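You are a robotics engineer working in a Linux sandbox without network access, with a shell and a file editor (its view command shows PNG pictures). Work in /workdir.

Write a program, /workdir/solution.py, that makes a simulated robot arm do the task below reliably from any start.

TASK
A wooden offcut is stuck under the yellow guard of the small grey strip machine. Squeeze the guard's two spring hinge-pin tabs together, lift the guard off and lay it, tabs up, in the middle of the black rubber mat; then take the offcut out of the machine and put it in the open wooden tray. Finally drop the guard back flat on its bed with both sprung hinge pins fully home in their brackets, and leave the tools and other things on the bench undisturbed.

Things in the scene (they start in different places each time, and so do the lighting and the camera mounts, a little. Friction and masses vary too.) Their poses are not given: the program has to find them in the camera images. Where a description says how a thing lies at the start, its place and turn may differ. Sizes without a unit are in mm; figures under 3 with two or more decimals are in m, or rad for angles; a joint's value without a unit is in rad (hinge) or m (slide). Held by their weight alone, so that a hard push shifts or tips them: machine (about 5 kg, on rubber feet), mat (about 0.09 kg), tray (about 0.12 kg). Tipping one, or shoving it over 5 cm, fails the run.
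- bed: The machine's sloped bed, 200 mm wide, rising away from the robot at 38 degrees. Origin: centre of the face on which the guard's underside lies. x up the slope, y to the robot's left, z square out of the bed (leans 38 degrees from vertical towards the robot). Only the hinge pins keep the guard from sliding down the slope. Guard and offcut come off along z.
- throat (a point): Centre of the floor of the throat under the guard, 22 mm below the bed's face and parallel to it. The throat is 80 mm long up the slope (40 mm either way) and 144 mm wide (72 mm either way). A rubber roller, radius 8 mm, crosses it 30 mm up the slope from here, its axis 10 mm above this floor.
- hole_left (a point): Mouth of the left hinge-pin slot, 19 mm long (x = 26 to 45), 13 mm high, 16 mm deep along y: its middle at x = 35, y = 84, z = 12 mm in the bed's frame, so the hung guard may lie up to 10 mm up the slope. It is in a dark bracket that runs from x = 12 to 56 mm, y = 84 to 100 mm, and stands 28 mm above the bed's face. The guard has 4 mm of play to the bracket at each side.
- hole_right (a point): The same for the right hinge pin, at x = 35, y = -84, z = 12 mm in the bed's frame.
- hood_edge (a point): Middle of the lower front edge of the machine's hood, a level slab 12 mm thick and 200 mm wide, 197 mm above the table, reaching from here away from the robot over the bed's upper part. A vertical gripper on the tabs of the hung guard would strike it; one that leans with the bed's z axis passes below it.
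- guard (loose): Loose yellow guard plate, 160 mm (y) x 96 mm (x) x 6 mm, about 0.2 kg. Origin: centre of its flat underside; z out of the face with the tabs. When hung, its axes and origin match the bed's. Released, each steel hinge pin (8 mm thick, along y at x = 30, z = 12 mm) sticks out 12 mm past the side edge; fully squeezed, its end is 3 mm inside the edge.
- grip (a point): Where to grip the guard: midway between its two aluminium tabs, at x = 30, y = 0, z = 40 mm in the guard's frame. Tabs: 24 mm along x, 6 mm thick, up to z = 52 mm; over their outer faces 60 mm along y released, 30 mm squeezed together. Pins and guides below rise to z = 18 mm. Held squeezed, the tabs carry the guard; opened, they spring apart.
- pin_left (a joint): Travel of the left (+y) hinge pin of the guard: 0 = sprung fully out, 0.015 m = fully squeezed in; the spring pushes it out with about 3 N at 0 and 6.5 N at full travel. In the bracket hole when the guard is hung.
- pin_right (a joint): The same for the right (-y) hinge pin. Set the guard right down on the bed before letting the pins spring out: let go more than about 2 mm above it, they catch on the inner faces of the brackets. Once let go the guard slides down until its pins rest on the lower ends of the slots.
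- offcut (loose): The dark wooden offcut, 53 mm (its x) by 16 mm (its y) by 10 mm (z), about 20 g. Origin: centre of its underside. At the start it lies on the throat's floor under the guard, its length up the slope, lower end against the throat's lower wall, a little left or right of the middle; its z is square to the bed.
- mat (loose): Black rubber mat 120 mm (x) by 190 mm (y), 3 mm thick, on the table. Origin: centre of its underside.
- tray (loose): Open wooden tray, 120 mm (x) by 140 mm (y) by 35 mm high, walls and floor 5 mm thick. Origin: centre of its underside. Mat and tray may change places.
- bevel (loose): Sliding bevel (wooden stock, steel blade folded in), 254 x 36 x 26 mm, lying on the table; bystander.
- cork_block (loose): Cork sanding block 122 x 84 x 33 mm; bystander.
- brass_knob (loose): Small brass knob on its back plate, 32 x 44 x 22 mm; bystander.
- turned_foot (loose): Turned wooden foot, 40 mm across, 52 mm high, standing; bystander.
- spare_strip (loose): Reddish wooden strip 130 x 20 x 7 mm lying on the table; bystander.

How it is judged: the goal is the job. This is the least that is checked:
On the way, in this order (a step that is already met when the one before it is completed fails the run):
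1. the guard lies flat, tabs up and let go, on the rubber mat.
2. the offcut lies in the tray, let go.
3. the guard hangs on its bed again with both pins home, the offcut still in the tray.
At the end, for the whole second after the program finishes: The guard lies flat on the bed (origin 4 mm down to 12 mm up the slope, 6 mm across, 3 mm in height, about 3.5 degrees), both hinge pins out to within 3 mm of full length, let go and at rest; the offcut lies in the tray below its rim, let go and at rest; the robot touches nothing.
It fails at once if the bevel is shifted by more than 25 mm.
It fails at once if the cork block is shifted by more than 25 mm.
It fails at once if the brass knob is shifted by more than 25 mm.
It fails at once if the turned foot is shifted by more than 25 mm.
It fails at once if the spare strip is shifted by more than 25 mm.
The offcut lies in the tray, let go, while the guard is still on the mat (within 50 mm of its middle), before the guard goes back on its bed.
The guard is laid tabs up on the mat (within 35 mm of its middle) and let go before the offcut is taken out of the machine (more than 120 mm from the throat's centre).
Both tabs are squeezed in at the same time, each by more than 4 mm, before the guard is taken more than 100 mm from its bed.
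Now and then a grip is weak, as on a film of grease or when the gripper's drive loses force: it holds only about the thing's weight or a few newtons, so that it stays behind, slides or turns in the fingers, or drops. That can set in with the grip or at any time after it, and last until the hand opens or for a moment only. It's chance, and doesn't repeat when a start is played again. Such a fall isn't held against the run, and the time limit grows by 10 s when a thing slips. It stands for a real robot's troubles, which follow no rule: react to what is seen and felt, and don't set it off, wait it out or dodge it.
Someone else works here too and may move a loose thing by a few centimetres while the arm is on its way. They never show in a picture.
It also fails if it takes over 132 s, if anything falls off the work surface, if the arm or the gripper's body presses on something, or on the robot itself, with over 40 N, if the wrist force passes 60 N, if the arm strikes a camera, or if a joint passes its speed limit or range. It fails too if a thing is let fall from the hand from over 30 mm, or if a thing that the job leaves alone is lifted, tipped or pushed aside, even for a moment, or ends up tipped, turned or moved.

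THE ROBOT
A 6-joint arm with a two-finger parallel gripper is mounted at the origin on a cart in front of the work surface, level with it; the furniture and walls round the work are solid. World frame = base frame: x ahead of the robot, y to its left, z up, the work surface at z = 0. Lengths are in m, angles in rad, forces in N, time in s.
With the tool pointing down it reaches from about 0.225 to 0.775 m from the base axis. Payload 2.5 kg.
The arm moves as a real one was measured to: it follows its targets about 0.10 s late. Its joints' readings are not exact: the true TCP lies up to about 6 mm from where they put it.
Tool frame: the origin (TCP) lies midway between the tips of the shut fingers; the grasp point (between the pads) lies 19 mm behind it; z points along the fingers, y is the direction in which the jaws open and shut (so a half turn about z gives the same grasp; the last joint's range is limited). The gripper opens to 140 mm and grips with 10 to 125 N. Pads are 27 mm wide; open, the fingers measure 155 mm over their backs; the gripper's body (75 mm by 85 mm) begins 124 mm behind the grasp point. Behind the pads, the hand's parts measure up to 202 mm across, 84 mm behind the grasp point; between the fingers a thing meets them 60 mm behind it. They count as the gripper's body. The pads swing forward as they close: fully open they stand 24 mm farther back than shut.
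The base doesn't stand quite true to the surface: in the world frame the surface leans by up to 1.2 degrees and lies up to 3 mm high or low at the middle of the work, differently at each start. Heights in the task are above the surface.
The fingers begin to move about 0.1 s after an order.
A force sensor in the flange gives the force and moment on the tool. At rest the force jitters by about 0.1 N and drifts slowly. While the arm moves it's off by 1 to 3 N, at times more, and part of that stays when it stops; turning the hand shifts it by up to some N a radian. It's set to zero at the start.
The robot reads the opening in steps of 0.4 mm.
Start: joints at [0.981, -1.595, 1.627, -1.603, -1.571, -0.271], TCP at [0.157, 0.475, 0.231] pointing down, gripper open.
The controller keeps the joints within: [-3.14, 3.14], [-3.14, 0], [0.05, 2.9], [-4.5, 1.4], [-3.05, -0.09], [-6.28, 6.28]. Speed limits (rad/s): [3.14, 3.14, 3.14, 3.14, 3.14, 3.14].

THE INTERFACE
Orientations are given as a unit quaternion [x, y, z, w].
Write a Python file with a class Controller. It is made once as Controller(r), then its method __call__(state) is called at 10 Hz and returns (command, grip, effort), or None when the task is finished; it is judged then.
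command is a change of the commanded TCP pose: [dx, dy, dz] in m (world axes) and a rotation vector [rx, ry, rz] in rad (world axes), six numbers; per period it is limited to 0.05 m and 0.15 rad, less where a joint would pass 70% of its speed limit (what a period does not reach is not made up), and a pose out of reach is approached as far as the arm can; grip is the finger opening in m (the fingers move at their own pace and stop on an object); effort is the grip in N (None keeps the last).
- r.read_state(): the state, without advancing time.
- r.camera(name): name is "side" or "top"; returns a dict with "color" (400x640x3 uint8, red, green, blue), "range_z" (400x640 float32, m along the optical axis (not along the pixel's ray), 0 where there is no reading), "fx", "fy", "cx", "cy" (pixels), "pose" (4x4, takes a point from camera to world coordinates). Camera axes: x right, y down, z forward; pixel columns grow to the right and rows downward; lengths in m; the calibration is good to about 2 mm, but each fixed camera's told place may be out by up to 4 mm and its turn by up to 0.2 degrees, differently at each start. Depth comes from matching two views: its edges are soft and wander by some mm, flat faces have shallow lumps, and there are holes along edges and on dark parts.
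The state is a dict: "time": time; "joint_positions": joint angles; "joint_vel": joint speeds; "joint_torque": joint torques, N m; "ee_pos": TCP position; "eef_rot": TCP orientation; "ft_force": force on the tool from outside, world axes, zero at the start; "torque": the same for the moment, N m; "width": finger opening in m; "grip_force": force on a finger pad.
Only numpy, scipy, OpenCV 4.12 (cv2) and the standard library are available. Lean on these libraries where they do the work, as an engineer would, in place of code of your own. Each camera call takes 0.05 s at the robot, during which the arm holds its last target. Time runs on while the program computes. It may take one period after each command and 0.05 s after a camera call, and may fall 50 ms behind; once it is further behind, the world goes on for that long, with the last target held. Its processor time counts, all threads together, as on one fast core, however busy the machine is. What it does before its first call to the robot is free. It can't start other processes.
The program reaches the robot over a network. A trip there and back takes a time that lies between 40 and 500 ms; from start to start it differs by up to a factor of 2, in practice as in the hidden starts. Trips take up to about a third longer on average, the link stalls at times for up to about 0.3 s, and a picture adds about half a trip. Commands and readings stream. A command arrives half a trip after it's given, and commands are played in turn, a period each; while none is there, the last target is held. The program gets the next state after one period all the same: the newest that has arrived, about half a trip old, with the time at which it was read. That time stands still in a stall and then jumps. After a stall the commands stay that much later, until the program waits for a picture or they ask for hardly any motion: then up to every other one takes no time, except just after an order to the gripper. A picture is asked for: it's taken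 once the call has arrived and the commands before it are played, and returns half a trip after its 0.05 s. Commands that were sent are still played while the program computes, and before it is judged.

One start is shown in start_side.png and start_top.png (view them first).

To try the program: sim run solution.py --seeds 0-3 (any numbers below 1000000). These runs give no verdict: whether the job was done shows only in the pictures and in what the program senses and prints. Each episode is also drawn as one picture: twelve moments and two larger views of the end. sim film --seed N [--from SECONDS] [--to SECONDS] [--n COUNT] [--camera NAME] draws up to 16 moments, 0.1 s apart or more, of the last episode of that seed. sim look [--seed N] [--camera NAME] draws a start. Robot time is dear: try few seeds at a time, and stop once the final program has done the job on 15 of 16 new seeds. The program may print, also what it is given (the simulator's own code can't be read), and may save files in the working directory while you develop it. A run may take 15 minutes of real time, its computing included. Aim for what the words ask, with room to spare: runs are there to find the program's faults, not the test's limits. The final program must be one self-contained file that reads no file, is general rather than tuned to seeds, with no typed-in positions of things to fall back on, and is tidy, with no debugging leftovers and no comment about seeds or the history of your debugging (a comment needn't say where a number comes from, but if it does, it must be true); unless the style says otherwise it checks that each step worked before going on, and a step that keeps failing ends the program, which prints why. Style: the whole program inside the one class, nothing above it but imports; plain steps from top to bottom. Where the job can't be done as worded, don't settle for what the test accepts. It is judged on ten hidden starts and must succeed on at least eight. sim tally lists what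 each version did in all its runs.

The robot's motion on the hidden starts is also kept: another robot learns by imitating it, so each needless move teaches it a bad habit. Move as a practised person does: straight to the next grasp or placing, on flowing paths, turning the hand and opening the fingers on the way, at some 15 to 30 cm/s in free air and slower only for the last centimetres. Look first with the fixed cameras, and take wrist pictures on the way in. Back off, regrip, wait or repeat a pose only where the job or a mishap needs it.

View /workdir/start_side.png

View /workdir/start_top.png

```bash
cd /workdir; ls -la; sim --help; sim run --help; nproc; python3 -c "import matplotlib; print(matplotlib.__version__)"; python3 -V
```

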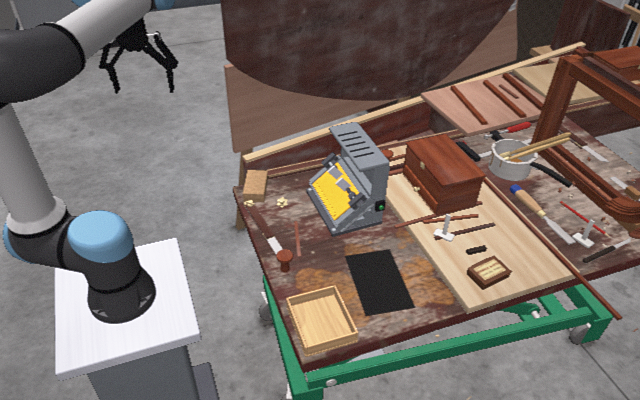

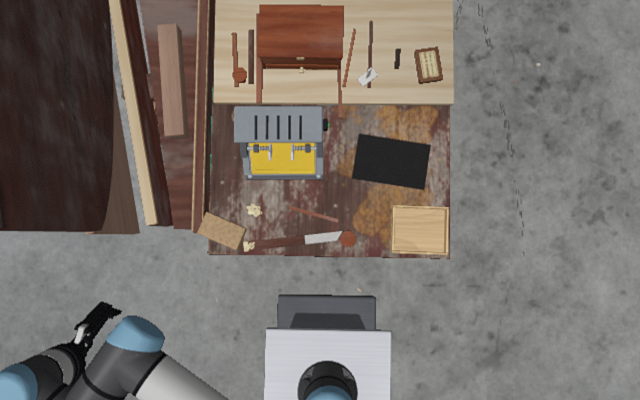

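```text
total 800
drwxr-xr-x  3 agent agent   4096 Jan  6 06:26 .
drwxr-xr-x 23 root  root    4096 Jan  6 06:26 ..
drwxr-xr-x  2 agent agent   4096 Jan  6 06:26 pics
-rw-r--r--  1 agent agent 470675 Jan  1  1970 start_side.png
-rw-r--r--  1 agent agent 335316 Jan  1  1970 start_top.png
usage: sim [-h] {run,look,film,tally} ...

positional arguments:
  {run,look,film,tally}

options:
  -h, --help            show this help message and exit
usage: sim run [-h] [--seeds SEEDS] [--film] program

positional arguments:
  program

options:
  -h, --help     show this help message and exit
  --seeds SEEDS
  --film
4
Python 3.13.15
Traceback (most recent call last):
  File "<string>", line 1, in <module>
    import matplotlib; print(matplotlib.__version__)
    ^^^^^^^^^^^^^^^^^
ModuleNotFoundError: No module named 'matplotlib'
```

```bash
cd /workdir; mkdir -p dev data; cat > dev/cap.py <<'E'
import numpy as np, pickle, time, os
class Controller:
    def __init__(s, r):
        s.r=r
        d={'state':r.read_state()}
        for k in range(2):
          for n in('top','side'):
            d[n+('' if k==0 else '2')]=r.camera(n); print(r.read_state()['time'])
        f='data/cap_%d.pkl'%(int(abs(d['top']['pose'][0,3])*1e6))
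        pickle.dump(d,open(f,'wb')); print(f,d['state'])
        for n in('top','side'): print({k:v for k,v in d[n].items() if k not in('color','range_z')})
    def __call__(s,st): return None
E
sim run dev/cap.py --seeds 0-5; ls data pics; sim look --help; sim film --help
```

```text
seed 0: ran (2.78 s)
  peaks (forces smoothed over 0.04 s; joint_speed as a share of its limit): {'wrist_N': 0.03, 'joint_speed': 0.0}
  printed:
    0.2667
    0.625
    1.0
    1.3833
    data/cap_420087.pkl {'time': 0.0, 'joint_positions': array([ 0.980688, -1.5945  ,  1.627212, -1.6035  , -1.5708  , -0.27132 ]), 'joint_vel': array([ 1.47880791e-03, -7.01757250e-04, -2.84623080e-03, -1.09652506e-03,
           -2.17184563e-03, -3.57227438e-05]), 'joint_torque': array([ 1.81199822e-02, -2.28223164e+01, -2.37028039e+01, -2.67245566e+00,
           -2.65449380e-02,  1.30478484e-02]), 'ee_pos': array([0.1567135 , 0.47481071, 0.23119296]), 'eef_rot': array([ 8.10375273e-01,  5.85911185e-01, -3.26641096e-06,  3.16820875e-06]), 'ft_force': array([0., 0., 0.]), 'torque': array([-6.57360591e-05, -9.24927352e-04,  5.59498174e-04]), 'grip_force': 0.0, 'width': 0.13986}
    {'fx': 569.4288252898019, 'fy': 569.4288252898019, 'cx': 318.6830654501228, 'cy': 189.8445365918574, 'pose': array([[ 0.0041023 , -0.99756354,  0.06964304,  0.42008774],
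           [-0.99994795, -0.00344157,  0.00960468,  0.03254766],
           [-0.00934159, -0.06967882, -0.99752574,  1.4489343 ],
           [ 0.        ,  0.        ,  0.        ,  1.        ]])}
    {'fx': 535.0282264724792, 'fy': 535.0282264724792, 'cx': 316.0913830204858, 'cy': 202.464685672948, 'pose': array([[ 0.90849667, -0.28887657,  0.30196708,  0.09929401],
           [-0.41729316, -0.58844411,  0.69253155, -0.88884904],
           [-0.02236539, -0.75517141, -0.65514573,  0.99662708],
           [ 0.        ,  0.        ,  0.        ,  1.        ]])}
seed 1: ran (3.02 s)
  peaks (forces smoothed over 0.04 s; joint_speed as a share of its limit): {'wrist_N': 0.03, 'joint_speed': 0.0}
  printed:
    0.2833
    0.7167
    1.1583
    1.5917
    data/cap_445745.pkl {'time': 0.0, 'joint_positions': array([ 0.9807  , -1.5945  ,  1.6272  , -1.603512, -1.5708  , -0.271296]), 'joint_vel': array([-0.00048376,  0.00058393, -0.00254776,  0.00021965,  0.00245877,
            0.00204361]), 'joint_torque': array([-4.40732278e-01, -2.20344564e+01, -2.37304544e+01, -2.70364119e+00,
           -3.57342252e-03,  3.01412405e-02]), 'ee_pos': array([0.15671248, 0.47481958, 0.23120006]), 'eef_rot': array([ 8.10378789e-01,  5.85906323e-01,  7.98664641e-06, -9.99463633e-07]), 'ft_force': array([0., 0., 0.]), 'torque': array([0.01072043, 0.00714654, 0.00403958]), 'grip_force': 0.0, 'width': 0.13986}
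    {'fx': 569.4288252898019, 'fy': 569.4288252898019, 'cx': 318.6830654501228, 'cy': 189.8445365918574, 'pose': array([[-0.01924492, -0.99940315,  0.02868755,  0.44574518],
           [-0.99977902,  0.01899355, -0.00900914,  0.03881234],
           [ 0.00845889, -0.02885459, -0.99954783,  1.44421376],
           [ 0.        ,  0.        ,  0.        ,  1.        ]])}
    {'fx': 535.0282264724792, 'fy': 535.0282264724792, 'cx': 316.0913830204858, 'cy': 202.464685672948, 'pose': array([[ 0.91604301, -0.2919717 ,  0.27498678,  0.13355115],
           [-0.40044601, -0.62725595,  0.66797677, -0.87136967],
           [-0.02254322, -0.72201281, -0.69151233,  1.03404232],
           [ 0.        ,  0.        ,  0.        ,  1.        ]])}
seed 2: ran (3.78 s)
  peaks (forces smoothed over 0.04 s; joint_speed as a share of its limit): {'wrist_N': 0.03, 'joint_speed': 0.0}
  printed:
    0.4083
    1.05
    1.6833
    2.2917
    data/cap_401183.pkl {'time': 0.0, 'joint_positions': array([ 0.980712, -1.5945  ,  1.627212, -1.6035  , -1.570812, -0.271284]), 'joint_vel': array([-0.00067408, -0.00095442,  0.00198117,  0.00103498,  0.00183073,
           -0.00216848]), 'joint_torque': array([ 1.28647862e-01, -2.30846632e+01, -2.36921606e+01, -2.66474357e+00,
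           -2.04756125e-02, -2.33463430e-02]), 'ee_pos': array([0.15670553, 0.47481218, 0.23119296]), 'eef_rot': array([ 8.10378789e-01,  5.85906323e-01, -1.18238281e-06,  8.79478190e-06]), 'ft_force': array([0., 0., 0.]), 'torque': array([-0.00016457,  0.00155744,  0.00117446]), 'grip_force': 0.0, 'width': 0.13986}
    {'fx': 569.4288252898019, 'fy': 569.4288252898019, 'cx': 318.6830654501228, 'cy': 189.8445365918574, 'pose': array([[-0.02905665, -0.99712961,  0.06991599,  0.40118304],
           [-0.99941136,  0.03025691,  0.01616968,  0.01027332],
           [-0.01823871, -0.069405  , -0.99742182,  1.4687795 ],
           [ 0.        ,  0.        ,  0.        ,  1.        ]])}
    {'fx': 535.0282264724792, 'fy': 535.0282264724792, 'cx': 316.0913830204858, 'cy': 202.464685672948, 'pose': array([[ 0.91578075, -0.27091837,  0.29656172,  0.11742946],
           [-0.40132376, -0.58609521,  0.70386905, -0.89285834],
           [-0.01687765, -0.76360699, -0.64546069,  1.00700402],
           [ 0.        ,  0.        ,  0.        ,  1.        ]])}
seed 3: ran (2.75 s)
  peaks (forces smoothed over 0.04 s; joint_speed as a share of its limit): {'wrist_N': 0.03, 'joint_speed': 0.0}
  printed:
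    0.25
    0.6167
    0.9833
    1.3417
    data/cap_392787.pkl {'time': 0.0, 'joint_positions': array([ 0.9807  , -1.5945  ,  1.6272  , -1.6035  , -1.570788, -0.271296]), 'joint_vel': array([-0.00133976,  0.00157019,  0.00038354,  0.00089059, -0.00065648,
           -0.00158765]), 'joint_torque': array([ 5.48184174e-01, -2.32322326e+01, -2.36913821e+01, -2.62346309e+00,
            2.93808430e-02, -4.68624797e-03]), 'ee_pos': array([0.15670675, 0.47481844, 0.23119886]), 'eef_rot': array([ 8.10378789e-01,  5.85906323e-01,  2.76280652e-07, -4.54209822e-06]), 'ft_force': array([0., 0., 0.]), 'torque': array([-0.0084396 ,  0.00132187,  0.00643372]), 'grip_force': 0.0, 'width': 0.13986}
    {'fx': 569.4288252898019, 'fy': 569.4288252898019, 'cx': 318.6830654501228, 'cy': 189.8445365918574, 'pose': array([[-0.01244675, -0.99725874,  0.07293895,  0.39278726],
           [-0.99986983,  0.01316192,  0.00933254,  0.0216872 ],
           [-0.01026697, -0.0728133 , -0.99729274,  1.46092088],
           [ 0.        ,  0.        ,  0.        ,  1.        ]])}
    {'fx': 535.0282264724792, 'fy': 535.0282264724792, 'cx': 316.0913830204858, 'cy': 202.464685672948, 'pose': array([[ 0.9208965 , -0.22766922,  0.31641171,  0.07855807],
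           [-0.38793495, -0.61473223,  0.68673922, -0.88794889],
           [ 0.0381591 , -0.75516291, -0.6544256 ,  1.00216747],
           [ 0.        ,  0.        ,  0.        ,  1.        ]])}
seed 4: ran (2.96 s)
  peaks (forces smoothed over 0.04 s; joint_speed as a share of its limit): {'wrist_N': 0.03, 'joint_speed': 0.0}
  printed:
    0.2917
    0.6917
    1.1083
    1.5167
    data/cap_440253.pkl {'time': 0.0, 'joint_positions': array([ 0.9807  , -1.5945  ,  1.6272  , -1.603488, -1.5708  , -0.271296]), 'joint_vel': array([-0.00026855,  0.00059508, -0.00095262, -0.00080521, -0.00162625,
            0.00083693]), 'joint_torque': array([-3.21140603e-01, -2.21184040e+01, -2.37552743e+01, -2.69502854e+00,
           -5.50188218e-02, -1.77846081e-02]), 'ee_pos': array([0.15670788, 0.47481272, 0.23119766]), 'eef_rot': array([ 8.10378789e-01,  5.85906323e-01, -3.26635394e-06,  3.16826754e-06]), 'ft_force': array([0., 0., 0.]), 'torque': array([ 0.00149712, -0.00280011,  0.01310315]), 'grip_force': 0.0, 'width': 0.13986}
    {'fx': 569.4288252898019, 'fy': 569.4288252898019, 'cx': 318.6830654501228, 'cy': 189.8445365918574, 'pose': array([[-0.03099812, -0.99762283,  0.06154509,  0.44025309],
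           [-0.99947562,  0.03036137, -0.01125467,  0.04180771],
           [ 0.00935933, -0.06186169, -0.99804085,  1.44440055],
           [ 0.        ,  0.        ,  0.        ,  1.        ]])}
    {'fx': 535.0282264724792, 'fy': 535.0282264724792, 'cx': 316.0913830204858, 'cy': 202.464685672948, 'pose': array([[ 0.91556993, -0.26739267,  0.30038785,  0.1186879 ],
           [-0.40208991, -0.62247729,  0.67145046, -0.86688166],
           [ 0.00744368, -0.73554278, -0.67743739,  1.03873271],
           [ 0.        ,  0.        ,  0.        ,  1.        ]])}
seed 5: ran (3.2 s)
  peaks (forces smoothed over 0.04 s; joint_speed as a share of its limit): {'wrist_N': 0.03, 'joint_speed': 0.0}
  printed:
    0.325
    0.8
    1.2667
    1.75
    data/cap_396619.pkl {'time': 0.0, 'joint_positions': array([ 0.980712, -1.5945  ,  1.6272  , -1.603512, -1.570788, -0.27132 ]), 'joint_vel': array([ 0.00083464,  0.00265196, -0.00158572, -0.00191873,  0.00056864,
           -0.00013028]), 'joint_torque': array([ 2.09364297e-02, -2.31934393e+01, -2.37291035e+01, -2.63538351e+00,
           -6.79029040e-02,  1.50722680e-02]), 'ee_pos': array([0.15670335, 0.47482375, 0.23120006]), 'eef_rot': array([ 8.10368242e-01,  5.85920909e-01,  5.90282058e-06, -6.62592839e-06]), 'ft_force': array([0., 0., 0.]), 'torque': array([-0.01261035, -0.0044352 , -0.00107584]), 'grip_force': 0.0, 'width': 0.13986}
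    {'fx': 569.4288252898019, 'fy': 569.4288252898019, 'cx': 318.6830654501228, 'cy': 189.8445365918574, 'pose': array([[-0.01894835, -0.99670552,  0.078861  ,  0.39661986],
           [-0.99971075,  0.02005569,  0.01327338,  0.01136689],
           [-0.01481127, -0.07858669, -0.99679725,  1.47050328],
           [ 0.        ,  0.        ,  0.        ,  1.        ]])}
    {'fx': 535.0282264724792, 'fy': 535.0282264724792, 'cx': 316.0913830204858, 'cy': 202.464685672948, 'pose': array([[ 0.92527167, -0.26228685,  0.27400354,  0.12990349],
           [-0.37857216, -0.59369773,  0.71007473, -0.89889527],
           [-0.02356798, -0.76074215, -0.64862619,  0.99413736],
           [ 0.        ,  0.        ,  0.        ,  1.        ]])}
6 run
data:
cap_392787.pkl
cap_396619.pkl
cap_401183.pkl
cap_420087.pkl
cap_440253.pkl
cap_445745.pkl

pics:
usage: sim look [-h] [--seed SEED] [--camera CAMERA]

options:
  -h, --help       show this help message and exit
  --seed SEED
  --camera CAMERA
usage: sim film [-h] [--seed SEED] [--from START] [--to STOP] [--n N]
                [--camera CAMERA]

options:
  -h, --help       show this help message and exit
  --seed SEED
  --from START
  --to STOP
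  --n N
  --camera CAMERA
```

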